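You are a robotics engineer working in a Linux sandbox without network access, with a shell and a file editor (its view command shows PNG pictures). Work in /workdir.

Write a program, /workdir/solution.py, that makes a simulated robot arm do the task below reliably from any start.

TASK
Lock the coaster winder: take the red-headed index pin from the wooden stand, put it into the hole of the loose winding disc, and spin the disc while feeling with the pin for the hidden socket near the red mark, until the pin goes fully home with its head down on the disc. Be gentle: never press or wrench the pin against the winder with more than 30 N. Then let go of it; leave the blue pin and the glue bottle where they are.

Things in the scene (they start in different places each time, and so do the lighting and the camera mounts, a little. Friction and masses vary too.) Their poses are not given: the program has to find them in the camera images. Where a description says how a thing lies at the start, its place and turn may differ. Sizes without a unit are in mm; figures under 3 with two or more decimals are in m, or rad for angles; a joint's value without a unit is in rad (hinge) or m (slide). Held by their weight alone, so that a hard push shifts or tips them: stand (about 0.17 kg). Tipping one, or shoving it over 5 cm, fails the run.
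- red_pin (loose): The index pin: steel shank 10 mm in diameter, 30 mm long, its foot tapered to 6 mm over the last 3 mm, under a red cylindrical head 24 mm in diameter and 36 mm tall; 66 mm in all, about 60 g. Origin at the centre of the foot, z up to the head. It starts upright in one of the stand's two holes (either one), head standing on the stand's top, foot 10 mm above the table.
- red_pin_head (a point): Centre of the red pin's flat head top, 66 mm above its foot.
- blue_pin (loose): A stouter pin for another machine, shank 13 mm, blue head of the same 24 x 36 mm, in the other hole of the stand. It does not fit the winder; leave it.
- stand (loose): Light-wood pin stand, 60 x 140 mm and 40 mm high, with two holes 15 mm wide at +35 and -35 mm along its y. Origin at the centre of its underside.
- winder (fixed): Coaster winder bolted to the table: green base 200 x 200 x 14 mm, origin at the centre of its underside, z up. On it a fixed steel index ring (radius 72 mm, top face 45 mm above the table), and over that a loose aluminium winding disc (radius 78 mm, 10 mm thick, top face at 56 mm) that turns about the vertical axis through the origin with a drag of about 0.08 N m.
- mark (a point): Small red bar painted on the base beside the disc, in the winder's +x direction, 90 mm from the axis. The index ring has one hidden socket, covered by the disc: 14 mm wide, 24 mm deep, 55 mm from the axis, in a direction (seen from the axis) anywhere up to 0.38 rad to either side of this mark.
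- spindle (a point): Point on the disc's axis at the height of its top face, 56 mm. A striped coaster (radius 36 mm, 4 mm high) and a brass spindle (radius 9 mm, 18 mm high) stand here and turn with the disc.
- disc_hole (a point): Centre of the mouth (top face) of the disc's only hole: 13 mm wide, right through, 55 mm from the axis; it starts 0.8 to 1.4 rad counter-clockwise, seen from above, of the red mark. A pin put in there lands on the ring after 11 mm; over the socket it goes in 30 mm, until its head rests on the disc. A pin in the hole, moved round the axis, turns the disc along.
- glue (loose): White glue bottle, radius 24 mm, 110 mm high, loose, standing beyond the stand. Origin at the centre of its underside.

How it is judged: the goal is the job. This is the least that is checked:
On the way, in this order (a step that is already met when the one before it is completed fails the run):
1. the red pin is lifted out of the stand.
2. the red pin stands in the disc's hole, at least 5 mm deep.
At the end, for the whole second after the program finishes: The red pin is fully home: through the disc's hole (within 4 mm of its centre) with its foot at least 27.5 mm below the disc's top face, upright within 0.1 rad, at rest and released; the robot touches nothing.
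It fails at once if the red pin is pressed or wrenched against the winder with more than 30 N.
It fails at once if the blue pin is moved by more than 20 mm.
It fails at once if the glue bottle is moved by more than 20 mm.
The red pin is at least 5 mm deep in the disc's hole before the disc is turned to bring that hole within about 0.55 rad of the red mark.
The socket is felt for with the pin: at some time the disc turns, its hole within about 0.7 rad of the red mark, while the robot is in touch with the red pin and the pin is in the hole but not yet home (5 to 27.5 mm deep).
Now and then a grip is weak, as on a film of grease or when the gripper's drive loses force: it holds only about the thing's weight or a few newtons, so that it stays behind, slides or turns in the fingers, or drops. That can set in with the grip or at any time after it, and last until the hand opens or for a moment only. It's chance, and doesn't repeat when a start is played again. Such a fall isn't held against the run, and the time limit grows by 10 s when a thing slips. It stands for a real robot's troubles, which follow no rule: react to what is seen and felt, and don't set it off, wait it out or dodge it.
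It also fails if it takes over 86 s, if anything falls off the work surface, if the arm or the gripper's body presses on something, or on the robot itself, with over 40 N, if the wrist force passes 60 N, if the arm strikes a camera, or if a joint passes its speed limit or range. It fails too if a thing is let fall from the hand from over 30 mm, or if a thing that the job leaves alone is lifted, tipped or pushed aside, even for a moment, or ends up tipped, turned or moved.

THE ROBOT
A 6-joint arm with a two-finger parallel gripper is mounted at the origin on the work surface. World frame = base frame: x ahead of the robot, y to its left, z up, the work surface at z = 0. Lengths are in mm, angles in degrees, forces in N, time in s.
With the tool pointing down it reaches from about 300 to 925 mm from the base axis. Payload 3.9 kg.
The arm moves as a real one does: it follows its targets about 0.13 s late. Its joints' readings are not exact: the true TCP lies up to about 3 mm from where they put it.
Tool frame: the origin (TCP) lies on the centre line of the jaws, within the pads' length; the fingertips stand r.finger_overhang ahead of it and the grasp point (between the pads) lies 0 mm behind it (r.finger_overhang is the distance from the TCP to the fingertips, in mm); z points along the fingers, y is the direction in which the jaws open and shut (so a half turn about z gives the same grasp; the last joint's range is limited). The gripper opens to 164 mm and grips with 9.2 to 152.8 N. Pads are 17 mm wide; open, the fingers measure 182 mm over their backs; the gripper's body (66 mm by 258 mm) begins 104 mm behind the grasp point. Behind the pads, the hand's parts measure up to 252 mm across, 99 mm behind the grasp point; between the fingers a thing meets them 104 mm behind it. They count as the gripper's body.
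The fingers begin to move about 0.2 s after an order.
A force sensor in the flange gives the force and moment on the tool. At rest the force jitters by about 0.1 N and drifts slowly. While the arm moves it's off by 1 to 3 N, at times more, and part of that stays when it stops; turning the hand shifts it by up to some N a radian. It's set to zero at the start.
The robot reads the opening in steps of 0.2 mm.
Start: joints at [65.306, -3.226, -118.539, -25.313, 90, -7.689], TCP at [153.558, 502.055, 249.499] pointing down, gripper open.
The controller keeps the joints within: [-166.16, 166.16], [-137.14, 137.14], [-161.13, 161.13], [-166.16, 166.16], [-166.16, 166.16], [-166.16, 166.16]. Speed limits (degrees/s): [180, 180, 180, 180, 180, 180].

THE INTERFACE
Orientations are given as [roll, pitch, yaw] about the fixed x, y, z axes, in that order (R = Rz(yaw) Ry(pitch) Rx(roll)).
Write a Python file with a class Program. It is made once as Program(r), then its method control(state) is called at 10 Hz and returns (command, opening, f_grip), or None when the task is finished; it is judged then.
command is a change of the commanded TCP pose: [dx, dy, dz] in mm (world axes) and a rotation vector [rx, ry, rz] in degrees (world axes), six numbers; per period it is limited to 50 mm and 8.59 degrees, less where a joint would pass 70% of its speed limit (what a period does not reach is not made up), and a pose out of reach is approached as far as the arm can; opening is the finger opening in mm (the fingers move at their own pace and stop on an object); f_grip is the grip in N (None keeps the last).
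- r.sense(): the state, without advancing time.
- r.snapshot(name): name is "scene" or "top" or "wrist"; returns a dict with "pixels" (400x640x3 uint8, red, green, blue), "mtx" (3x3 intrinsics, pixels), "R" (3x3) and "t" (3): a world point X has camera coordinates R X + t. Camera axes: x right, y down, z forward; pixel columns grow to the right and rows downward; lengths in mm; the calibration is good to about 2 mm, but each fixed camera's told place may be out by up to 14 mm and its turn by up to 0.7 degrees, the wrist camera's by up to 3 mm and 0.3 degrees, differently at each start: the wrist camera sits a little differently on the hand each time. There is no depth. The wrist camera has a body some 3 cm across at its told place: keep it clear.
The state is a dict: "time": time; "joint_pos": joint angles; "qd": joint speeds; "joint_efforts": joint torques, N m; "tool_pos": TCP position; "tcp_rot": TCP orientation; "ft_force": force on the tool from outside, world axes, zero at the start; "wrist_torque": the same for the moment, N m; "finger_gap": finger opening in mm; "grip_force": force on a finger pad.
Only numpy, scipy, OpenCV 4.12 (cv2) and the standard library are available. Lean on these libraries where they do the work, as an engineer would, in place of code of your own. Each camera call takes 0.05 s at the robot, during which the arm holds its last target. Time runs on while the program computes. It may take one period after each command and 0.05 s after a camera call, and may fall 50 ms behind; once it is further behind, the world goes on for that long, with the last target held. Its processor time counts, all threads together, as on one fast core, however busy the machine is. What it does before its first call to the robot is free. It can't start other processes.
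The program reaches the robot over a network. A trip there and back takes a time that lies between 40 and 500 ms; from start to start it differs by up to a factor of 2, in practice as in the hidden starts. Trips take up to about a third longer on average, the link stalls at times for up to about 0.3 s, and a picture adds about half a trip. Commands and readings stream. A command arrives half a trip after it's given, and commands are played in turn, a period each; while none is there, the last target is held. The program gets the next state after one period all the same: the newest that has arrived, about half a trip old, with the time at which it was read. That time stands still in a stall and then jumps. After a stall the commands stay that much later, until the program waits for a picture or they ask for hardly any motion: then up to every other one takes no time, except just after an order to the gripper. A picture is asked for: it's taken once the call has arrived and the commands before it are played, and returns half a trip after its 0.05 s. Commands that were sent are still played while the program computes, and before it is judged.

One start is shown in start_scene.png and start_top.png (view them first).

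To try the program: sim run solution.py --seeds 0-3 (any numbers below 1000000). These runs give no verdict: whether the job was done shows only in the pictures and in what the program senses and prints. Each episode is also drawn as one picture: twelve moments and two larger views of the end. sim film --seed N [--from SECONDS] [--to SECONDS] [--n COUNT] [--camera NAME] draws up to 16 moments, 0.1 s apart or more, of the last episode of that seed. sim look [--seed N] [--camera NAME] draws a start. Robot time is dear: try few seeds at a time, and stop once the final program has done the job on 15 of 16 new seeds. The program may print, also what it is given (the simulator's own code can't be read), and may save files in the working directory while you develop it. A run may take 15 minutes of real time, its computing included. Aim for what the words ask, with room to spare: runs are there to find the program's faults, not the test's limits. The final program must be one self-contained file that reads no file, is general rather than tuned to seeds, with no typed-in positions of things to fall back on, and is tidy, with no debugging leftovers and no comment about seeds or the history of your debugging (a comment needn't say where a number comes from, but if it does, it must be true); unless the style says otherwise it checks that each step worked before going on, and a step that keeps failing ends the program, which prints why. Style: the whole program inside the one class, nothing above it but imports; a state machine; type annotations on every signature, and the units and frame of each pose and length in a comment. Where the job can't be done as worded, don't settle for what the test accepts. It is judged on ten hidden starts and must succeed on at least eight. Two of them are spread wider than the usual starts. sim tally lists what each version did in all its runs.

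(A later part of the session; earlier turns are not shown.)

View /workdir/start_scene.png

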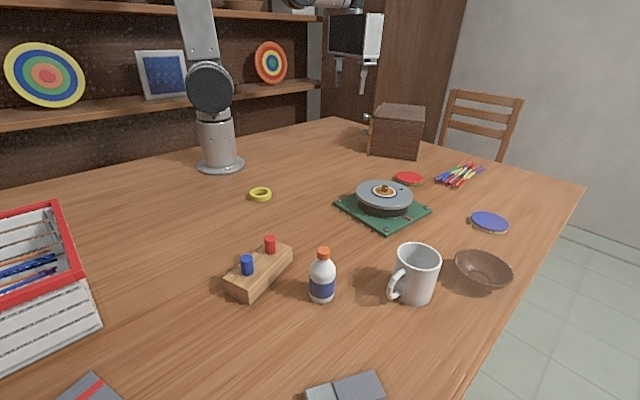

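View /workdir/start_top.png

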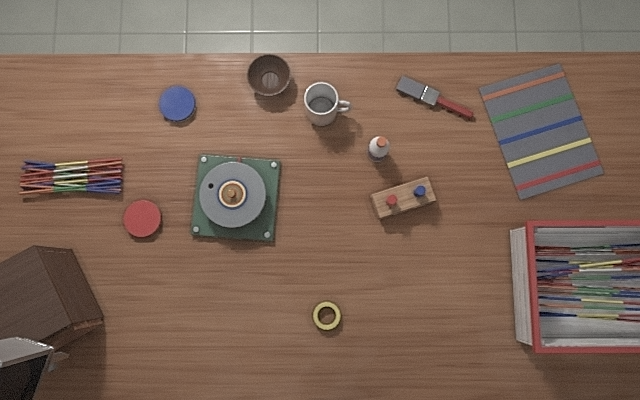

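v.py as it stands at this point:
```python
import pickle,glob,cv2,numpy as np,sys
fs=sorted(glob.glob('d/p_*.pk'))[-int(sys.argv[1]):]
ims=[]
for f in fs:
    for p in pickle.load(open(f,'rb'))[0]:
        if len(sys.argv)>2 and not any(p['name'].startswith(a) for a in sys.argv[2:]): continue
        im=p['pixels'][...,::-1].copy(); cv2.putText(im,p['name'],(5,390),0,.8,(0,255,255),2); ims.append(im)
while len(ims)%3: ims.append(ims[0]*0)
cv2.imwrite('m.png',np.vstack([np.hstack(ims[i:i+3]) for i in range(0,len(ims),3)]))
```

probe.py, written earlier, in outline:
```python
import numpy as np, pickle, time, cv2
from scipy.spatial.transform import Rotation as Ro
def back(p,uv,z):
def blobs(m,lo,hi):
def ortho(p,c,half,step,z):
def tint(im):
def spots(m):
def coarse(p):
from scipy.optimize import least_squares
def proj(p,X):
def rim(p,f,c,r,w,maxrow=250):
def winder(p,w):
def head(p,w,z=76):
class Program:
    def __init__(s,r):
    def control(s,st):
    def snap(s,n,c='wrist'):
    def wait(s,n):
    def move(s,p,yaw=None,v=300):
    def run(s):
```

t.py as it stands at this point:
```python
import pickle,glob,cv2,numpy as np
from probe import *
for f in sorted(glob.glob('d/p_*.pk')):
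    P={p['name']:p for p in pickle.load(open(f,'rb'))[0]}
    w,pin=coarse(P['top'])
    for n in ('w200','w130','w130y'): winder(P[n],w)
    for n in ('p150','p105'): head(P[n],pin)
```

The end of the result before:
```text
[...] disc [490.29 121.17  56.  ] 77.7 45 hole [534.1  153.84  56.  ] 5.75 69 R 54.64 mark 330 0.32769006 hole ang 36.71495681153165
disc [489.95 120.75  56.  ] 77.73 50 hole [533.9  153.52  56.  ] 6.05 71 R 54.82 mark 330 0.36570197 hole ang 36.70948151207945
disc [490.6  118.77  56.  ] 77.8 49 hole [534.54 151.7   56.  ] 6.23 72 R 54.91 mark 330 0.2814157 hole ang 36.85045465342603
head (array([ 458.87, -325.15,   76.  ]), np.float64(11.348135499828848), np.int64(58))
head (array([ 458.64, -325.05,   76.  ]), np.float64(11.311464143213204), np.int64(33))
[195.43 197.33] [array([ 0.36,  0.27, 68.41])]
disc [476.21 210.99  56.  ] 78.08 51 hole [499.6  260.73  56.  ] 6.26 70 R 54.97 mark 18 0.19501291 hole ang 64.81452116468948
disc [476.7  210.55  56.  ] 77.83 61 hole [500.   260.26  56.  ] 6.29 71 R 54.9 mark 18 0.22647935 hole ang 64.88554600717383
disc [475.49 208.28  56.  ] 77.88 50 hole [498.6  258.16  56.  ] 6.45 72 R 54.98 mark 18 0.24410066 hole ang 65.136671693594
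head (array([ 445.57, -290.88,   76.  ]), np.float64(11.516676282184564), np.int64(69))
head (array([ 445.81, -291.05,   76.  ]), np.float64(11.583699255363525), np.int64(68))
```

```bash
cd /workdir; sim run probe.py --seeds 1; python3 v.py 1 w p s g l o i e
```

View /workdir/m.png

```text
seed 1: ran (30.47 s)
  peaks (forces smoothed over 0.04 s; joint_speed as a share of its limit): {'wrist_N': 13.61, 'joint_speed': 0.31}
  printed:
    [195.43 197.33] [array([ 0.36,  0.27, 68.41])]
    [467.3 224.1] [ 437. -273.]
    disc [476.77 210.52  56.  ] 77.84 70 hole [499.97 260.18  56.  ] 6.29 72 R 54.8 mark 18 0.22825938 hole ang 64.96533005129649
    disc [476.12 209.66  56.  ] 77.95 56 hole [499.33 259.36  56.  ] 6.29 72 R 54.85 mark 18 0.2110148 hole ang 64.96572622170841
    head (array([ 444.87, -291.73,   76.  ]), np.float64(11.530122910155962), np.int64(69))
    head (array([ 444.98, -291.92,   76.  ]), np.float64(11.504572439927884), np.int64(66))
    15.01 [ 0.   0.  53.5] [ 0.01  0.56 54.48] [0. 0. 0.] [ 0.    0.01 -0.01] 23.436 24.8
    15.22 [ 0.  0. 53.] [ 0.14  0.42 54.54] [-0.13  0.11  0.11] [-0.01  0.02 -0.01] 23.436 24.8
    15.32 [ 0.   0.  52.5] [ 0.32  0.43 54.4 ] [ 0.06  0.07 -0.16] [-0.01  0.02 -0.  ] 23.436 24.8
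    15.43 [ 0.  0. 52.] [ 0.54  0.48 54.1 ] [ 0.32 -0.09  0.13] [-0.    0.01 -0.01] 23.436 24.8
    15.53 [ 0.   0.  51.5] [ 0.83  0.62 53.84] [ 0.01  0.12 -0.12] [-0.01  0.03 -0.01] 23.436 24.8
    15.62 [ 0.  0. 51.] [ 0.93  0.63 53.45] [ 0.08 -0.08 -0.33] [-0.01  0.01 -0.01] 23.436 24.8
    15.72 [ 0.   0.  50.5] [ 0.62  0.53 52.68] [ 0.04 -0.05 -0.11] [-0.02  0.01 -0.02] 23.436 24.8
    15.82 [ 0.  0. 50.] [ 0.46  0.45 52.02] [ 0.01  0.61 -0.36] [-0.    0.03 -0.01] 23.436 24.8
    15.93 [ 0.   0.  49.5] [ 0.34  0.41 51.4 ] [-0.24  0.61 -0.32] [-0.02  0.02 -0.  ] 23.436 24.8
    16.02 [ 0.  0. 49.] [ 0.28  0.42 50.87] [-0.3   0.22  0.33] [-0.01  0.02 -0.01] 23.436 24.8
    16.12 [ 0.   0.  48.5] [ 0.25  0.38 50.35] [-0.12  0.04  0.18] [-0.01  0.02 -0.  ] 23.436 24.8
    16.23 [ 0.  0. 48.] [ 0.2   0.37 49.79] [-0.27  0.17  0.41] [-0.01  0.02 -0.02] 23.436 24.8
    16.32 [ 0.   0.  47.5] [ 0.2   0.36 49.3 ] [0.35 0.32 0.37] [-0.02  0.01 -0.  ] 23.436 24.8
    16.43 [ 0.  0. 47.] [ 0.2   0.32 48.81] [ 0.37 -0.27  0.18] [-0.    0.02 -0.01] 23.436 24.8
    16.52 [ 0.   0.  46.5] [ 0.18  0.36 48.29] [ 0.26  0.19 -0.01] [-0.02 -0.01  0.  ] 23.436 24.8
    16.62 [ 0.  0. 46.] [ 0.26  0.31 47.84] [0.51 0.22 0.74] [-0.06 -0.1  -0.  ] 23.436 24.8
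    16.73 [ 0.   0.  45.5] [ 0.35  0.35 47.44] [0.54 0.12 1.35] [-0.09 -0.21  0.  ] 23.436 24.8
    16.82 [ 0.  0. 45.] [ 0.46  0.34 47.03] [ 1.08 -0.44  1.57] [-0.14 -0.35 -0.01] 23.436 24.8
    16.93 [ 0.   0.  44.5] [ 0.53  0.29 46.57] [ 1.57 -0.22  1.76] [-0.16 -0.42 -0.01] 23.436 24.8
    17.02 [ 0.  0. 44.] [ 0.27  0.17 45.8 ] [ 1.38 -0.18  0.62] [-0.08 -0.44 -0.01] 23.436 24.8
    17.12 [ 0.   0.  43.5] [ 0.25  0.21 45.28] [1.61 0.28 0.9 ] [-0.08 -0.45  0.  ] 23.436 24.8
    17.23 [ 0.  0. 43.] [ 0.27  0.18 44.8 ] [1.58 0.39 0.47] [-0.08 -0.46 -0.01] 23.436 24.8
    17.32 [ 0.   0.  42.5] [ 0.28  0.17 44.32] [1.69 0.1  0.43] [-0.09 -0.45 -0.  ] 23.436 24.8
    17.43 [ 0.  0. 42.] [ 0.23  0.18 43.8 ] [ 1.9  -0.06  0.36] [-0.09 -0.44 -0.01] 23.436 24.8
    17.52 [ 0.    0.   41.85] [ 0.25  0.19 43.28] [ 2.14 -0.2   0.82] [-0.12 -0.44 -0.  ] 23.436 24.8
    17.62 [ 0.   0.  41.7] [ 0.26  0.17 42.82] [1.67 0.16 0.67] [-0.12 -0.44 -0.01] 23.436 24.8
    17.73 [ 0.    0.   41.55] [ 0.23  0.21 42.46] [1.76 0.36 0.55] [-0.15 -0.42 -0.  ] 23.436 24.8
    17.82 [ 0.   0.  41.4] [ 0.2   0.25 42.27] [1.77 0.19 0.54] [-0.17 -0.41  0.  ] 23.436 24.8
    17.93 [ 0.    0.   41.25] [ 0.23  0.26 42.13] [ 1.73 -0.    0.7 ] [-0.17 -0.42 -0.01] 23.436 24.8
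    18.02 [ 0.   0.  41.1] [ 0.18  0.3  41.96] [1.8  0.07 0.59] [-0.18 -0.41 -0.  ] 23.436 24.8
    18.12 [ 0.    0.   40.95] [ 0.18  0.28 41.79] [ 1.82 -0.16  0.72] [-0.18 -0.4  -0.  ] 23.436 24.8
    18.23 [ 0.   0.  40.8] [ 0.23  0.3  41.71] [ 1.63 -0.32  0.81] [-0.18 -0.4   0.  ] 23.436 24.8
    18.32 [ 0.    0.   40.65] [ 0.21  0.31 41.52] [ 1.67 -0.36  0.9 ] [-0.19 -0.4   0.  ] 23.436 24.8
    18.43 [ 0.   0.  40.5] [ 0.2   0.3  41.38] [ 1.49 -0.26  0.97] [-0.19 -0.4  -0.  ] 23.436 24.8
    18.52 [ 0.    0.   40.35] [ 0.17  0.29 41.19] [ 1.59 -0.21  1.06] [-0.19 -0.41 -0.01] 23.436 24.8
    18.62 [ 0.   0.  40.2] [ 0.19  0.3  41.05] [ 1.62 -0.57  0.54] [-0.19 -0.4  -0.  ] 23.436 24.8
    18.73 [ 0.    0.   40.05] [ 0.21  0.3  40.93] [ 1.58 -0.49  0.67] [-0.19 -0.4  -0.01] 23.436 24.8
    18.82 [ 0.   0.  39.9] [ 0.22  0.3  40.77] [ 1.98 -0.57  0.81] [-0.19 -0.41 -0.01] 23.436 24.8
    18.93 [ 0.    0.   39.75] [ 0.21  0.29 40.62] [ 1.93 -0.52  0.75] [-0.18 -0.4  -0.01] 23.436 24.8
    19.02 [ 0.   0.  39.6] [ 0.21  0.31 40.46] [ 1.6  -0.78  0.99] [-0.18 -0.41 -0.01] 23.436 24.8
    19.12 [ 0.    0.   39.45] [ 0.18  0.33 40.31] [ 1.39 -1.01  0.45] [-0.2  -0.41 -0.01] 23.436 24.8
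    19.23 [ 0.   0.  39.3] [ 0.17  0.35 40.18] [ 1.84 -0.89  0.62] [-0.18 -0.4  -0.02] 23.436 24.8
    19.32 [ 0.    0.   39.15] [ 0.2   0.31 40.02] [ 1.87 -0.82  0.58] [-0.19 -0.4  -0.01] 23.436 24.8
    19.43 [ 0.  0. 39.] [ 0.2   0.31 39.86] [ 2.09 -0.75  0.68] [-0.18 -0.4  -0.01] 23.436 24.8
    19.52 [ 0.    0.   38.85] [ 0.18  0.3  39.68] [ 1.94 -1.22  0.41] [-0.18 -0.4  -0.01] 23.436 24.8
    19.62 [ 0.   0.  38.7] [ 0.18  0.35 39.57] [ 1.81 -1.04  0.58] [-0.18 -0.4  -0.01] 23.436 24.8
    19.73 [ 0.    0.   38.55] [ 0.22  0.33 39.45] [ 1.61 -0.63  0.48] [-0.18 -0.4  -0.02] 23.436 24.8
    19.82 [ 0.   0.  38.4] [ 0.21  0.34 39.29] [ 1.75 -0.92  0.55] [-0.19 -0.4  -0.01] 23.436 24.8
    19.93 [ 0.    0.   38.25] [ 0.17  0.34 39.1 ] [ 1.79 -0.87  0.03] [-0.19 -0.4  -0.02] 23.436 24.8
    20.02 [ 0.   0.  38.1] [ 0.18  0.35 39.  ] [ 1.74 -0.69  0.28] [-0.19 -0.41 -0.01] 23.436 24.8
    20.12 [ 0.    0.   37.95] [ 0.21  0.31 38.83] [ 1.48 -0.78  0.74] [-0.2  -0.39 -0.01] 23.436 24.8
    20.23 [ 0.   0.  37.8] [ 0.3   0.35 38.77] [ 1.46 -0.69  2.07] [-0.21 -0.28 -0.01] 23.436 24.8
    20.32 [ 0.    0.   37.65] [ 0.39  0.39 38.75] [ 0.88 -0.89  3.13] [-0.27 -0.18 -0.02] 23.436 24.8
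    20.43 [ 0.    0.   37.65] [ 0.46  0.41 38.66] [ 0.94 -0.92  4.33] [-0.28 -0.07 -0.03] 23.436 24.8
    20.52 [ 0.    0.   37.65] [ 0.52  0.46 38.62] [ 0.52 -1.07  6.22] [-0.32  0.04 -0.01] 23.436 24.8
    20.62 [ 0.    0.   37.65] [ 0.58  0.48 38.6 ] [ 0.19 -1.44  6.37] [-0.34  0.09 -0.01] 23.436 24.8
    20.73 [ 0.    0.   37.65] [ 0.59  0.49 38.6 ] [-0.04 -1.58  6.74] [-0.34  0.11 -0.02] 23.436 24.8
    20.82 [ 0.    0.   37.65] [ 0.6   0.48 38.62] [ 0.19 -1.22  6.89] [-0.35  0.11 -0.01] 23.436 24.8
    20.93 [ 0.    0.   37.65] [ 0.56  0.47 38.56] [ 0.25 -1.45  6.93] [-0.34  0.11 -0.02] 23.436 24.8
    21.02 [ 0.    0.   37.65] [ 0.6   0.47 38.61] [ 0.16 -1.54  6.71] [-0.35  0.11 -0.01] 23.436 24.8
    21.12 [ 0.    0.   37.65] [ 0.59  0.5  38.62] [ 0.13 -1.4   6.76] [-0.34  0.11 -0.01] 23.436 24.8
    21.23 [ 0.    0.   37.65] [ 0.58  0.46 38.59] [ 0.1  -1.44  6.59] [-0.34  0.1  -0.02] 23.436 24.8
    21.32 [ 0.    0.   37.65] [ 0.61  0.47 38.62] [ 0.18 -1.42  6.79] [-0.35  0.11 -0.01] 23.436 24.8
    21.43 [ 0.    0.   37.65] [ 0.58  0.46 38.58] [ 0.27 -1.41  6.9 ] [-0.34  0.11 -0.01] 23.436 24.8
    21.52 [ 0.    0.   37.65] [ 0.6   0.46 38.61] [ 0.24 -1.4   6.87] [-0.34  0.11 -0.02] 23.436 24.8
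    21.62 [ 0.    0.   37.65] [ 0.62  0.44 38.63] [ 0.07 -1.51  6.61] [-0.35  0.11 -0.02] 23.436 24.8
    21.73 [ 0.    0.   37.65] [ 0.62  0.48 38.63] [-0.14 -1.69  6.87] [-0.35  0.12 -0.01] 23.436 24.8
    21.82 [ 0.    0.   37.65] [ 0.59  0.5  38.61] [ 0.18 -1.33  6.86] [-0.34  0.11 -0.01] 23.436 24.8
    0.8 21.93 [ 0.96 -0.3  37.65] [ 0.59  0.48 38.6 ] [ 0.11 -1.65  6.59] [-0.34  0.09 -0.02] 23.436 24.8
    0.78 22.14 [ 1.86 -0.75 37.65] [ 0.6   0.47 38.58] [ 0.2  -1.27  6.98] [-0.35  0.11 -0.02] 23.436 24.8
    0.77 22.24 [ 2.74 -1.21 37.65] [ 0.66  0.5  38.5 ] [-0.   -1.62 12.08] [-0.38  0.15 -0.01] 23.436 24.8
    0.75 22.34 [ 3.62 -1.69 37.65] [ 1.15  0.56 38.49] [-1.72 -0.8  12.28] [-0.26  0.68 -0.02] 23.436 24.8
    0.73 22.44 [ 4.49 -2.19 37.65] [ 1.91  0.54 38.54] [-1.62  0.11 11.26] [ 0.02  0.69 -0.02] 23.436 24.8
    0.71 22.54 [ 5.35 -2.7  37.65] [ 2.69  0.28 38.51] [-1.76  1.09 11.37] [ 0.17  0.65 -0.01] 23.436 24.8
    0.69 22.64 [ 6.2  -3.22 37.65] [ 3.54 -0.11 38.5 ] [-2.23  1.1  11.29] [ 0.24  0.66 -0.01] 23.436 24.8
    0.67 22.74 [ 7.04 -3.77 37.65] [ 4.27 -0.32 38.53] [-3.3   1.52 12.03] [ 0.39  1.12 -0.01] 23.436 24.8
    0.66 22.84 [ 7.87 -4.32 37.65] [ 5.07 -0.82 38.49] [-3.08  1.7  12.46] [ 0.35  1.11 -0.  ] 23.436 24.8
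    0.64 22.94 [ 8.69 -4.9  37.65] [ 5.89 -1.34 38.48] [-3.02  2.2  12.27] [ 0.37  1.1  -0.01] 23.436 24.7
    0.62 23.04 [ 9.5  -5.48 37.65] [ 6.76 -1.87 38.53] [-3.71  2.08 12.07] [ 0.38  1.11 -0.01] 23.436 24.7
    0.6 23.14 [10.3  -6.09 37.65] [ 7.54 -2.42 38.46] [-3.43  2.19 12.28] [ 0.43  1.12 -0.02] 23.436 24.8
    0.58 23.24 [11.08 -6.7  37.65] [ 8.35 -2.94 38.46] [-3.15  2.01 11.97] [0.45 1.11 0.  ] 23.436 24.7
    0.57 23.34 [11.86 -7.33 37.65] [ 9.16 -3.49 38.5 ] [-3.71  2.08 11.84] [ 0.5   1.08 -0.01] 23.436 24.8
    0.55 23.44 [12.62 -7.98 37.65] [ 9.97 -4.08 38.54] [-3.01  2.06 11.4 ] [ 0.52  1.06 -0.02] 23.436 24.7
    0.53 23.54 [13.38 -8.64 37.65] [10.73 -4.73 38.46] [-3.07  2.6  11.72] [ 0.54  1.05 -0.  ] 23.436 24.7
    0.51 23.64 [14.12 -9.31 37.65] [11.53 -5.32 38.52] [-3.16  2.33 11.59] [ 0.57  1.03 -0.  ] 23.436 24.7
    0.49 23.74 [14.85 -9.99 37.65] [12.3  -5.93 38.53] [-3.06  2.34 11.3 ] [ 0.59  1.01 -0.01] 23.436 24.8
    0.47 23.84 [ 15.56 -10.69  37.65] [13.04 -6.58 38.52] [-2.66  2.04 11.43] [ 0.59  0.99 -0.01] 23.436 24.7
    0.46 23.94 [ 16.26 -11.4   37.65] [13.81 -7.28 38.53] [-2.16  2.67 11.01] [ 0.62  0.98 -0.01] 23.436 24.8
    0.44 24.04 [ 16.95 -12.13  37.65] [14.5  -7.91 38.53] [-2.74  2.94 10.98] [ 0.65  0.96 -0.  ] 23.436 24.7
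    0.42 24.14 [ 17.63 -12.86  37.65] [15.23 -8.61 38.54] [-2.95  3.13 10.82] [ 0.69  0.92 -0.02] 23.436 24.7
    0.4 24.24 [ 18.29 -13.61  37.65] [15.96 -9.3  38.55] [-2.77  2.82 11.2 ] [ 0.73  0.88 -0.  ] 23.436 24.7
    0.38 24.34 [ 18.94 -14.37  37.65] [ 16.6  -10.01  38.52] [-2.39  2.72 10.94] [ 0.74  0.82 -0.01] 23.436 24.7
    0.37 24.44 [ 19.58 -15.15  37.65] [ 17.3  -10.74  38.55] [-2.4   3.22 10.43] [ 0.79  0.78 -0.01] 23.436 24.7
    0.35 24.54 [ 20.2  -15.93  37.65] [ 18.   -11.47  38.55] [-1.8   3.07 10.17] [ 0.83  0.73 -0.  ] 23.436 24.7
    0.33 24.64 [ 20.81 -16.72  37.65] [ 18.64 -12.17  38.59] [-1.6   3.46  9.89] [0.87 0.7  0.  ] 23.436 24.7
    0.31 24.74 [ 21.4  -17.53  37.65] [ 19.27 -12.92  38.59] [-1.44  3.64 10.23] [ 0.88  0.65 -0.02] 23.436 24.7
    0.29 24.84 [ 21.98 -18.35  37.65] [ 19.91 -13.72  38.6 ] [-1.9   3.26 10.46] [ 0.89  0.64 -0.01] 23.436 24.7
    0.27 24.94 [ 22.54 -19.17  37.65] [ 20.51 -14.49  38.58] [-1.38  3.49  9.95] [ 0.9   0.62 -0.01] 23.436 24.7
    0.26 25.04 [ 23.09 -20.01  37.65] [ 21.1  -15.32  38.59] [-1.49  3.4  10.25] [ 0.9   0.59 -0.02] 23.436 24.7
    0.24 25.14 [ 23.62 -20.86  37.65] [ 21.69 -16.16  38.59] [-1.02  3.57 10.26] [ 0.92  0.55 -0.  ] 23.436 24.7
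    0.22 25.24 [ 24.13 -21.71  37.65] [ 22.25 -16.98  38.57] [-1.21  3.74 10.16] [ 0.93  0.53 -0.01] 23.436 24.7
    0.2 25.34 [ 24.64 -22.58  37.65] [ 22.81 -17.8   38.59] [-1.16  3.93  9.73] [0.95 0.48 0.  ] 23.436 24.7
    0.18 25.44 [ 25.12 -23.45  37.65] [ 23.33 -18.67  38.59] [-1.13  3.71  9.81] [ 0.96  0.43 -0.01] 23.436 24.7
    0.17 25.54 [ 25.59 -24.34  37.65] [ 23.9 -19.5  38.6] [-0.78  3.65  8.91] [ 1.    0.37 -0.01] 23.436 24.7
    0.15 25.64 [ 26.04 -25.23  37.65] [ 24.38 -20.34  38.62] [-0.37  3.73  9.  ] [ 1.02  0.31 -0.  ] 23.436 24.7
    0.13 25.74 [ 26.48 -26.13  37.65] [ 24.87 -21.23  38.58] [-0.18  3.82  8.96] [ 1.04  0.25 -0.01] 23.436 24.7
    0.11 25.84 [ 26.9  -27.03  37.65] [ 25.35 -22.12  38.62] [0.16 4.32 8.6 ] [ 1.05  0.19 -0.01] 23.436 24.7
    0.09 25.94 [ 27.3  -27.95  37.65] [ 25.86 -22.99  38.65] [0.16 4.23 8.84] [ 1.08  0.14 -0.  ] 23.436 24.7
    0.07 26.04 [ 27.69 -28.87  37.65] [ 26.27 -23.94  38.58] [0.49 3.66 8.44] [ 1.08  0.07 -0.01] 23.436 24.7
    0.06 26.14 [ 28.06 -29.8   37.65] [ 26.7  -24.83  38.59] [0.21 3.62 7.72] [ 1.08  0.03 -0.01] 23.436 24.7
    0.04 26.24 [ 28.42 -30.73  37.65] [ 27.13 -25.73  38.65] [0.97 4.15 7.45] [ 1.06 -0.06 -0.01] 23.436 24.7
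    0.02 26.34 [ 28.75 -31.68  37.65] [ 27.55 -26.71  38.63] [1.19 4.27 6.98] [ 1.04 -0.11  0.  ] 23.436 24.7
    0.0 26.44 [ 29.07 -32.62  37.65] [ 27.92 -27.68  38.56] [1.14 3.75 5.96] [ 1.05 -0.21  0.01] 23.436 24.7
    -0.02 26.54 [ 29.37 -33.58  37.65] [ 28.27 -28.62  38.52] [1.51 3.54 3.87] [ 0.95 -0.32 -0.01] 23.436 24.7
    -0.03 26.64 [ 29.66 -34.54  37.65] [ 28.46 -29.96  38.2 ] [2.65 3.46 0.87] [ 0.89 -0.72 -0.01] 23.436 24.7
    -0.05 26.74 [ 29.92 -35.5   37.65] [ 29.02 -31.66  38.06] [3.27 2.91 0.94] [ 0.85 -0.87 -0.  ] 23.436 24.7
    -0.07 26.84 [ 30.17 -36.47  37.65] [ 29.51 -33.05  38.02] [2.4  2.99 0.44] [ 0.8  -0.75 -0.  ] 23.436 24.8
    -0.09 26.94 [ 30.4  -37.44  37.65] [ 29.93 -34.26  37.95] [ 2.56  3.16 -0.17] [ 0.77 -0.72 -0.01] 23.436 24.8
    -0.11 27.04 [ 30.62 -38.42  37.65] [ 30.3  -35.34  37.89] [2.73 3.2  0.42] [ 0.72 -0.67 -0.01] 23.436 24.8
    -0.13 27.14 [ 30.82 -39.4   37.65] [ 30.51 -36.38  37.74] [3.14 3.2  0.62] [ 0.91 -0.83 -0.01] 23.436 24.8
    -0.14 27.24 [ 30.99 -40.38  37.65] [ 30.63 -37.06  37.85] [2.62 6.31 1.01] [ 1.75 -0.67 -0.01] 23.436 24.8
    -0.16 27.34 [ 31.15 -41.37  37.65] [ 30.63 -37.53  37.87] [2.45 7.5  2.04] [ 2.17 -0.52 -0.  ] 23.436 24.8
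    -0.18 27.44 [ 31.3  -42.36  37.65] [ 31.18 -38.81  38.18] [2.28 3.3  5.84] [ 0.81 -0.65 -0.  ] 23.436 24.8
    -0.2 27.54 [ 31.42 -43.35  37.65] [ 31.69 -40.    38.49] [2.16 3.83 7.02] [ 1.02 -0.41 -0.  ] 23.436 24.8
    -0.22 27.64 [ 31.53 -44.35  37.65] [ 31.87 -40.99  38.54] [1.98 4.1  6.85] [ 1.04 -0.41  0.  ] 23.436 24.8
    -0.23 27.74 [ 31.62 -45.34  37.65] [ 32.02 -42.03  38.55] [1.58 3.88 7.92] [ 1.02 -0.42 -0.  ] 23.436 24.8
    -0.25 27.84 [ 31.69 -46.34  37.65] [ 32.17 -43.01  38.59] [1.92 4.17 7.39] [ 1.02 -0.43  0.01] 23.436 24.8
    -0.27 27.94 [ 31.74 -47.34  37.65] [ 32.26 -44.03  38.58] [2.02 4.43 7.25] [ 1.01 -0.45  0.  ] 23.436 24.8
    -0.29 28.04 [ 31.77 -48.34  37.65] [ 32.37 -45.    38.61] [2.26 3.99 7.26] [ 0.99 -0.47 -0.01] 23.436 24.8
    -0.31 28.14 [ 31.79 -49.34  37.65] [ 32.43 -46.02  38.6 ] [2.53 3.65 7.26] [ 0.97 -0.49 -0.  ] 23.436 24.8
    -0.33 28.24 [ 31.78 -50.34  37.65] [ 32.48 -47.04  38.59] [2.48 3.72 7.02] [ 0.96 -0.48 -0.01] 23.436 24.8
    -0.34 28.34 [ 31.76 -51.34  37.65] [ 32.53 -48.04  38.61] [2.83 3.55 6.97] [ 0.95 -0.53  0.01] 23.436 24.8
    -0.36 28.44 [ 31.73 -52.34  37.65] [ 32.53 -49.05  38.59] [2.67 3.18 7.1 ] [ 0.93 -0.56  0.  ] 23.436 24.8
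    -0.38 28.54 [ 31.67 -53.33  37.65] [ 32.51 -50.07  38.56] [2.41 2.92 6.89] [ 0.92 -0.59 -0.01] 23.436 24.8
    -0.4 28.64 [ 31.59 -54.33  37.65] [ 32.5  -51.05  38.63] [2.89 3.08 6.58] [ 0.9  -0.63 -0.01] 23.436 24.8
    -0.42 28.74 [ 31.5  -55.33  37.65] [ 32.51 -52.07  38.63] [2.75 3.68 6.46] [ 0.88 -0.68 -0.01] 23.436 24.8
    -0.43 28.84 [ 31.39 -56.32  37.65] [ 32.44 -53.05  38.59] [2.92 3.44 6.43] [ 0.84 -0.72  0.01] 23.436 24.8
    -0.45 28.94 [ 31.26 -57.31  37.65] [ 32.4  -54.09  38.66] [3.37 3.57 6.25] [ 0.85 -0.77  0.01] 23.436 24.8
seed 1 drawn, picture: /workdir/pics/film_6_1.png
1 run
```

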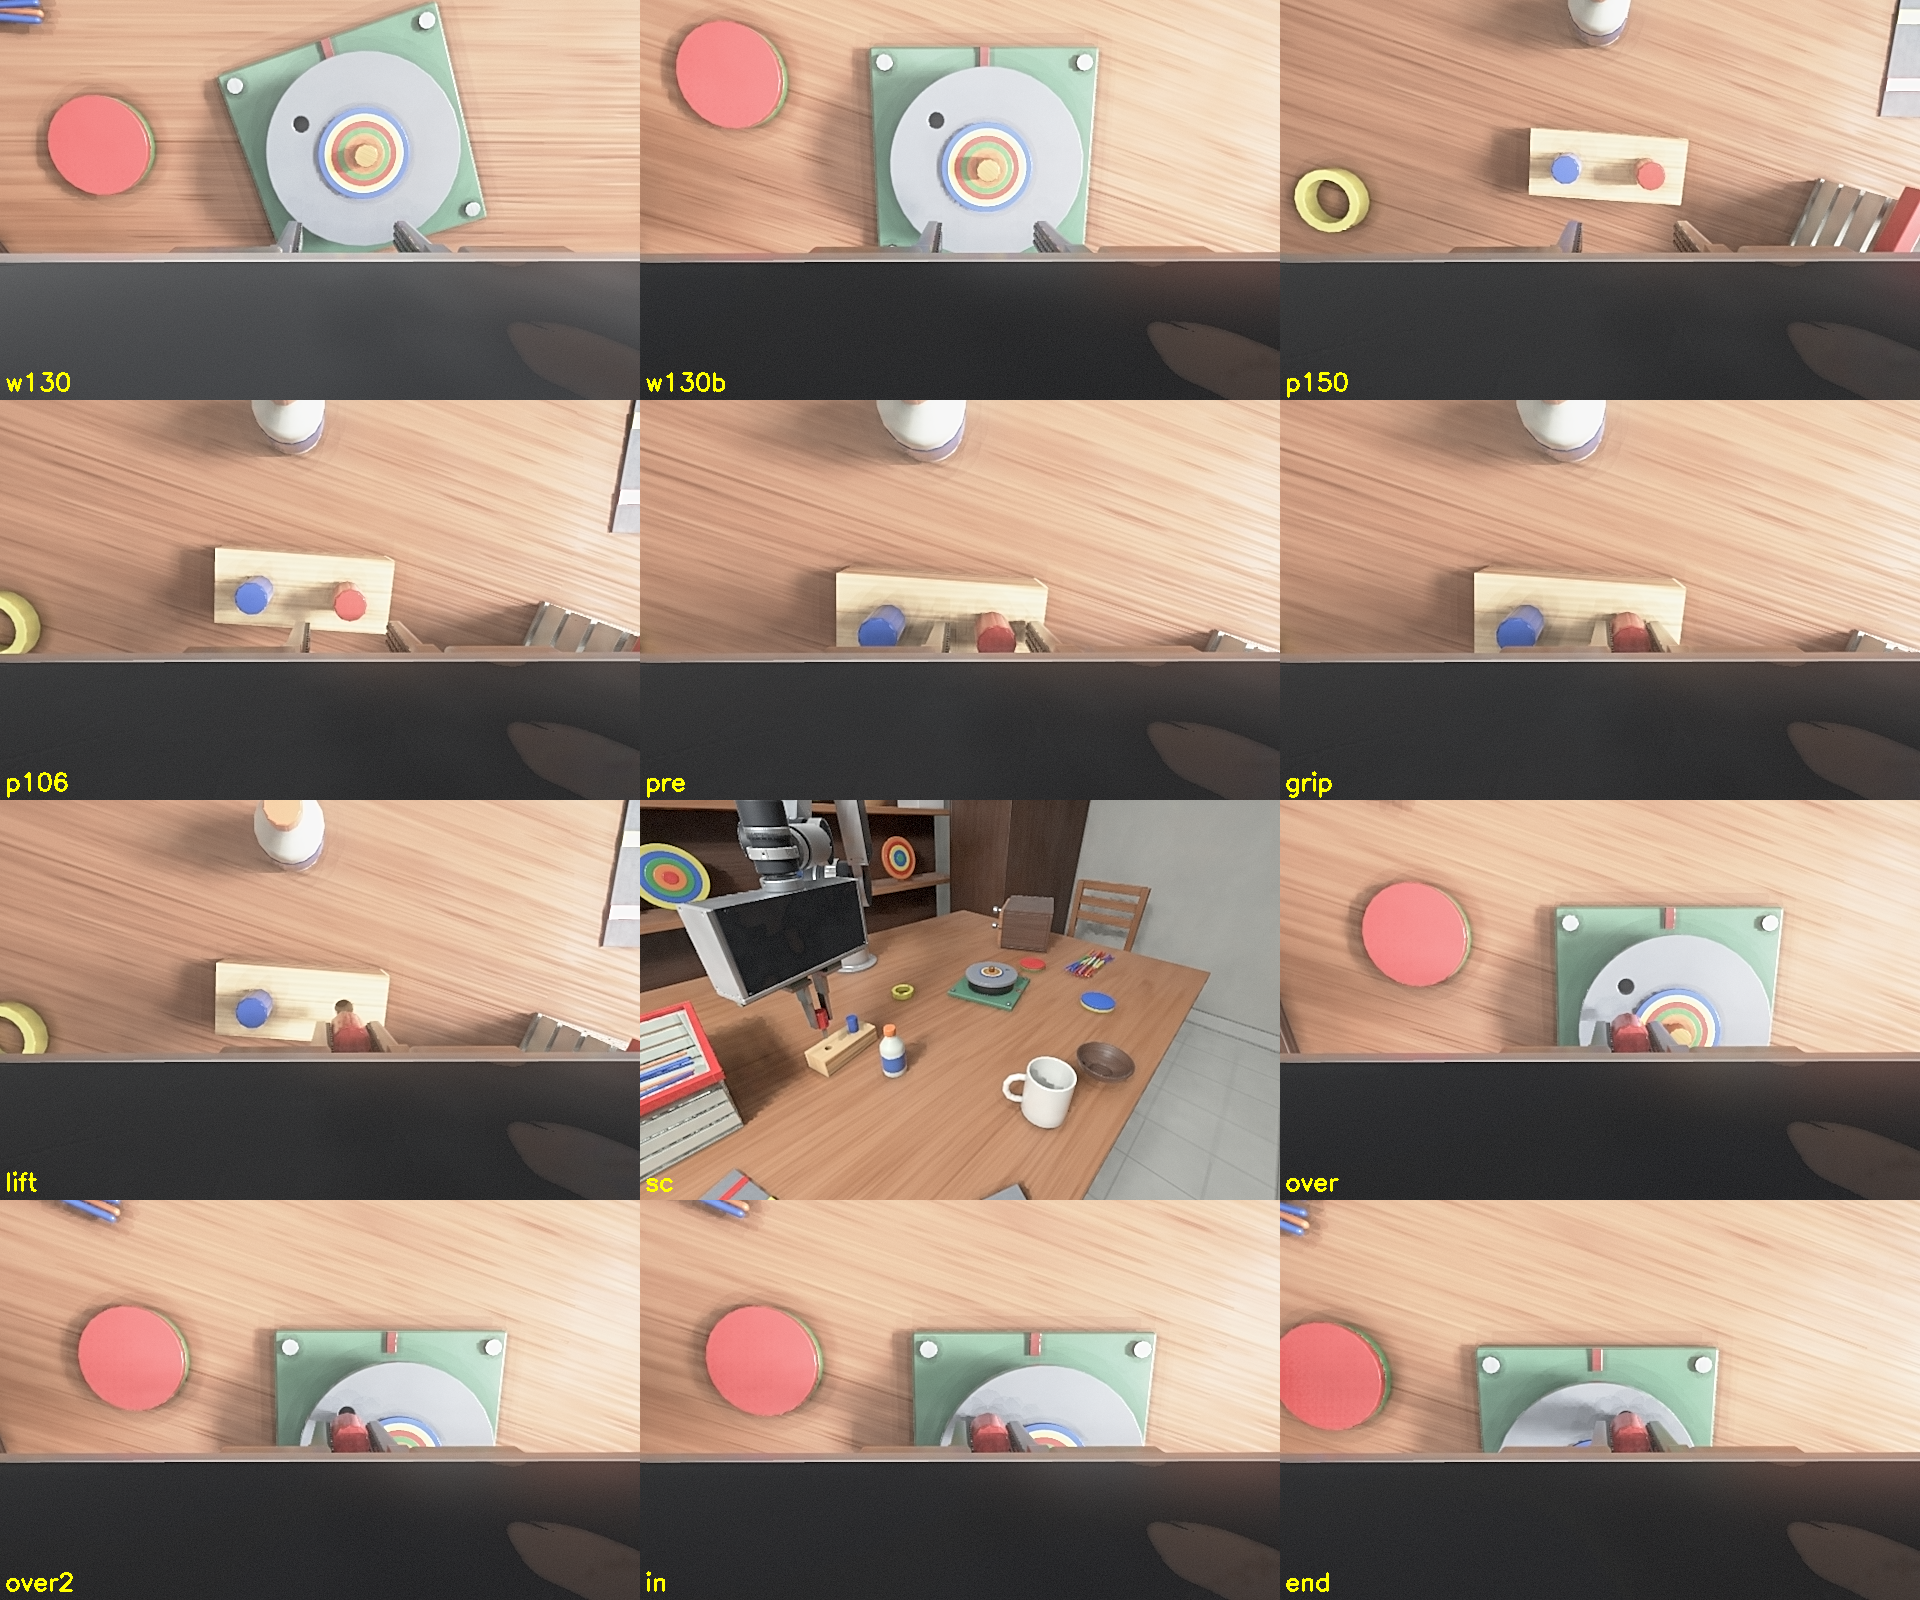

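```bash
cd /workdir; cat > t.py <<'E'
import pickle,glob,cv2,numpy as np
from probe import *
f=sorted(glob.glob('d/p_*.pk'))[-1]
pics,log=pickle.load(open(f,'rb'))
P={p['name']:p for p in pics}
r=[]
for n in ['pre','grip','lift','over','in','end']:
    u,v=350,225
    im=P[n]['pixels'][v-35:v+35,u-40:u+40]
    t=tint(im.astype(np.float32))[0]
    r.append(np.vstack([cv2.resize(im[...,::-1],None,fx=4,fy=4,interpolation=0),cv2.resize(cv2.cvtColor(np.clip(t*400+80,0,255).astype(np.uint8),8),None,fx=4,fy=4,interpolation=0)]))
    p=P[n]; st=p['st']; 
    try:
        o=rim(p,tint(p['pixels'].astype(np.float32))[0],st['tool_pos']+[0,0,16],12,4,252); R=Ro.from_euler('xyz',st['tcp_rot'],degrees=True).as_matrix();print(n,R.T@(o[0]-st['tool_pos']),o[1:])
    except Exception as e: print(e)
cv2.imwrite('m.png',np.hstack(r))
for st,p in log:
    if 9<st['time']<15.1: print(round(st['time'],2),p,st['tool_pos']-p,st['ft_force'],st['wrist_torque'],round(st['finger_gap'],1),round(st['grip_force'],1))
E
python3 t.py
```

View /workdir/m.png

```text
pre [ -0.12   0.47 -16.  ] (np.float64(11.323317967186485), np.int64(36))
grip [ -0.27  -2.12 -16.  ] (np.float64(11.219137266912325), np.int64(29))
lift [  0.13  -2.1  -16.  ] (np.float64(11.374918176251517), np.int64(24))
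over [  1.09  -2.31 -16.  ] (np.float64(11.567768607357912), np.int64(26))
in [  0.87  -2.3  -16.  ] (np.float64(11.538195963338605), np.int64(25))
end [  0.83  -2.8  -16.  ] (np.float64(11.68828181747958), np.int64(25))
9.06 [ 444.98 -291.92   59.  ] [0.25 0.32 0.58] [-5.23 -0.65  1.  ] [-0.02 -0.02 -0.01] 23.4 25.0
9.16 [ 444.98 -291.92   59.  ] [0.27 0.3  0.59] [-4.95 -0.68  1.09] [-0.02 -0.02 -0.  ] 23.4 25.0
9.26 [ 444.98 -291.92   59.  ] [0.25 0.34 0.54] [-5.07 -0.59  1.24] [-0.02 -0.03 -0.01] 23.4 25.0
9.36 [ 444.98 -291.92   59.  ] [0.25 0.32 0.55] [-5.07 -0.74  0.93] [-0.02 -0.03 -0.01] 23.4 25.0
9.46 [ 444.98 -291.92   59.  ] [0.25 0.33 0.56] [-4.87 -0.78  0.65] [-0.02 -0.03 -0.01] 23.4 25.0
9.68 [ 444.98 -291.92   60.89] [ 0.23  0.32 -1.33] [-4.88 -0.42  1.05] [-0.02 -0.02 -0.02] 23.4 25.0
9.78 [ 444.98 -291.92   65.94] [-0.31  0.77 -6.3 ] [-5.57 -0.75 -0.57] [-0.03 -0.   -0.01] 23.4 25.0
9.88 [ 444.98 -291.92   73.26] [ -0.96   1.35 -10.97] [-5.07 -0.61 -1.45] [-0.05 -0.01  0.01] 23.4 25.0
9.97 [ 444.98 -291.92   81.94] [ -0.56   1.03 -13.39] [-5.15 -0.54 -1.66] [-0.03  0.02 -0.01] 23.4 25.0
10.07 [ 444.98 -291.92   91.06] [ -0.22   0.69 -14.39] [-4.35 -0.82 -0.81] [-0.03  0.01 -0.01] 23.4 25.0
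10.18 [ 444.98 -291.92   99.74] [  0.02   0.53 -14.12] [-4.46 -0.29 -0.46] [-0.02  0.02 -0.02] 23.4 25.0
10.28 [ 444.98 -291.92  107.06] [  0.03   0.48 -12.62] [-4.74 -1.25 -0.49] [-0.03  0.01 -0.01] 23.4 25.0
10.38 [ 444.98 -291.92  112.11] [ 0.1   0.42 -9.56] [-4.65 -0.6  -0.22] [-0.01  0.02 -0.02] 23.4 25.0
10.47 [ 444.98 -291.92  114.  ] [ 0.21  0.33 -5.01] [-4.5  -0.39 -0.22] [-0.02  0.02 -0.01] 23.4 25.0
10.57 [ 444.98 -291.92  114.  ] [ 0.24  0.31 -1.23] [-4.99 -0.59 -0.53] [-0.02  0.02 -0.02] 23.4 25.0
10.68 [ 444.98 -291.92  114.  ] [0.19 0.36 0.1 ] [-4.89 -0.73 -0.79] [-0.03  0.03 -0.01] 23.4 25.0
10.78 [ 444.98 -291.92  114.  ] [0.09 0.44 0.27] [-4.68 -0.86 -1.13] [-0.03  0.01 -0.  ] 23.4 25.0
11.1 [ 445.12 -289.88  114.02] [ 0.02 -1.57  0.37] [-4.87 -1.02 -1.05] [-0.05  0.04 -0.02] 23.4 25.0
11.2 [ 445.5  -283.97  114.09] [ 0.16 -6.94  0.86] [-4.6  -1.94 -0.32] [-0.14 -0.01 -0.  ] 23.4 25.0
11.3 [ 446.11 -274.49  114.19] [ -0.23 -12.6    0.78] [-5.07 -1.73 -0.85] [-0.13  0.02 -0.02] 23.4 25.0
11.4 [ 446.94 -261.72  114.33] [ -0.77 -17.92   0.53] [-4.85 -2.13 -0.64] [-0.13  0.02 -0.02] 23.4 25.0
11.5 [ 447.96 -245.98  114.51] [ -1.11 -22.86   0.4 ] [-5.1  -1.92 -0.59] [-0.12  0.01 -0.02] 23.4 25.0
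11.6 [ 449.15 -227.56  114.71] [ -1.38 -27.33   0.3 ] [-5.81 -1.53 -0.71] [-0.11  0.02 -0.02] 23.4 25.0
11.7 [ 450.5  -206.75  114.94] [ -1.61 -31.37   0.21] [-5.52 -1.72 -1.1 ] [-0.1   0.02 -0.02] 23.4 25.0
11.8 [ 451.99 -183.85  115.19] [ -1.77 -35.01   0.21] [-4.95 -1.47 -0.53] [-0.09  0.02 -0.02] 23.4 25.0
11.9 [ 453.59 -159.17  115.46] [ -1.93 -38.19   0.17] [-5.32 -1.14  0.54] [-0.07  0.03 -0.02] 23.4 25.0
12.0 [ 455.28 -133.    115.75] [ -2.03 -40.88   0.17] [-4.05 -2.45 -0.94] [-0.08  0.02 -0.01] 23.4 25.0
12.1 [ 457.06 -105.63  116.05] [ -2.11 -43.09   0.16] [-3.98 -0.73 -1.85] [-0.07  0.03 -0.02] 23.4 25.0
12.2 [458.89 -77.37 116.36] [ -2.22 -44.82   0.1 ] [-5.1  -0.74  0.02] [-0.05  0.02 -0.02] 23.4 25.0
12.3 [460.76 -48.52 116.68] [ -2.3  -46.06   0.08] [-4.33 -1.14  0.18] [-0.05  0.03 -0.02] 23.4 25.0
12.4 [462.65 -19.37 117.  ] [ -2.19 -46.86   0.18] [-4.61 -1.61  0.39] [-0.03  0.02 -0.  ] 23.4 25.0
12.5 [464.53   9.78 117.32] [ -1.95 -47.24   0.39] [-5.55 -0.82  0.85] [-0.02  0.02 -0.  ] 23.4 25.0
12.6 [466.4   38.64 117.64] [ -2.64 -46.86   0.02] [-5.59 -0.52 -0.37] [-0.01  0.07  0.  ] 23.4 25.0
12.7 [468.23  66.9  117.95] [ -2.99 -46.14   0.09] [-5.45 -0.92  1.11] [ 0.01  0.03 -0.01] 23.4 25.0
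12.8 [470.01  94.26 118.25] [ -2.94 -45.02   0.19] [-4.61 -0.83 -0.31] [-0.    0.   -0.02] 23.4 25.0
12.9 [471.7  120.43 118.54] [ -2.89 -43.33   0.23] [-3.44 -0.19 -0.38] [ 0.02  0.02 -0.01] 23.4 25.0
13.0 [473.3  145.12 118.81] [ -2.85 -41.22   0.25] [-4.99 -1.6   0.45] [ 0.02  0.01 -0.03] 23.4 25.0
13.1 [474.79 168.01 119.06] [ -2.75 -38.53   0.32] [-5.51 -0.04 -0.26] [ 0.03  0.01 -0.01] 23.4 25.0
13.2 [476.14 188.82 119.29] [ -2.67 -35.39   0.36] [-5.12 -0.32  0.41] [ 0.05  0.   -0.01] 23.4 25.0
13.3 [477.33 207.25 119.49] [ -2.51 -31.71   0.39] [-4.76  0.41 -0.13] [ 0.05  0.02 -0.01] 23.4 25.0
13.4 [478.35 222.99 119.67] [ -2.29 -27.81   0.44] [-4.78 -6.69  0.58] [-2.78 -0.27 -0.04] 23.4 25.2
13.5 [479.18 235.75 119.81] [ -0.97 -23.96   1.23] [-5.9   1.66  7.42] [ 0.34  0.11 -0.03] 23.4 24.8
13.6 [479.79 245.24 119.91] [ -1.33 -17.74   1.04] [-5.16 -0.53 -0.66] [ 0.08  0.04 -0.02] 23.4 24.8
13.7 [480.17 251.15 119.98] [ -1.41 -12.27   0.39] [-5.06 -0.22 -1.4 ] [ 0.09  0.03 -0.02] 23.4 24.8
13.8 [480.31 253.18 120.  ] [-0.73 -6.16  0.44] [-4.34 -0.43 -0.65] [ 0.1   0.01 -0.01] 23.4 24.8
13.9 [480.31 253.18 120.  ] [-0.27 -1.65  0.46] [-5.1   0.06 -0.65] [ 0.07  0.02 -0.02] 23.4 24.8
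14.0 [480.31 253.18 120.  ] [-0.08 -0.1   0.41] [-4.83 -0.66 -0.37] [ 0.02  0.01 -0.01] 23.4 24.8
14.1 [480.31 253.18 120.  ] [0.07 0.17 0.42] [-5.35 -0.61 -0.31] [-0.    0.02 -0.01] 23.4 24.8
14.2 [480.31 253.18 120.  ] [0.15 0.26 0.48] [-4.84 -0.69 -0.43] [-0.01  0.01 -0.02] 23.4 24.8
14.41 [485.24 254.79 117.41] [-4.65 -1.27  3.  ] [-5.83 -0.82  0.03] [-0.04  0.09 -0.01] 23.4 24.8
14.51 [494.4  257.76 112.59] [-11.65  -3.42   6.26] [-6.24 -0.72 -0.34] [-0.08  0.16 -0.  ] 23.4 24.8
14.61 [499.33 259.36 110.  ] [-10.07  -2.64   5.74] [-4.76 -0.39 -0.16] [ 0.   -0.03 -0.01] 23.4 24.8
14.71 [499.33 259.36 110.  ] [-3.9  -0.38  2.24] [-3.95 -0.17 -0.63] [ 0.03 -0.1  -0.  ] 23.4 24.8
14.81 [499.33 259.36 110.  ] [-1.09  0.43  0.57] [-4.62 -0.71 -0.89] [ 0.   -0.04  0.  ] 23.4 24.8
14.91 [499.33 259.36 110.  ] [-0.29  0.61  0.39] [-5.47 -0.39 -0.23] [-0.02  0.01 -0.01] 23.4 24.8
15.01 [499.33 259.36 110.  ] [0.01 0.56 0.48] [-5.36 -0.84 -0.26] [ 0.    0.01 -0.01] 23.4 24.8
```

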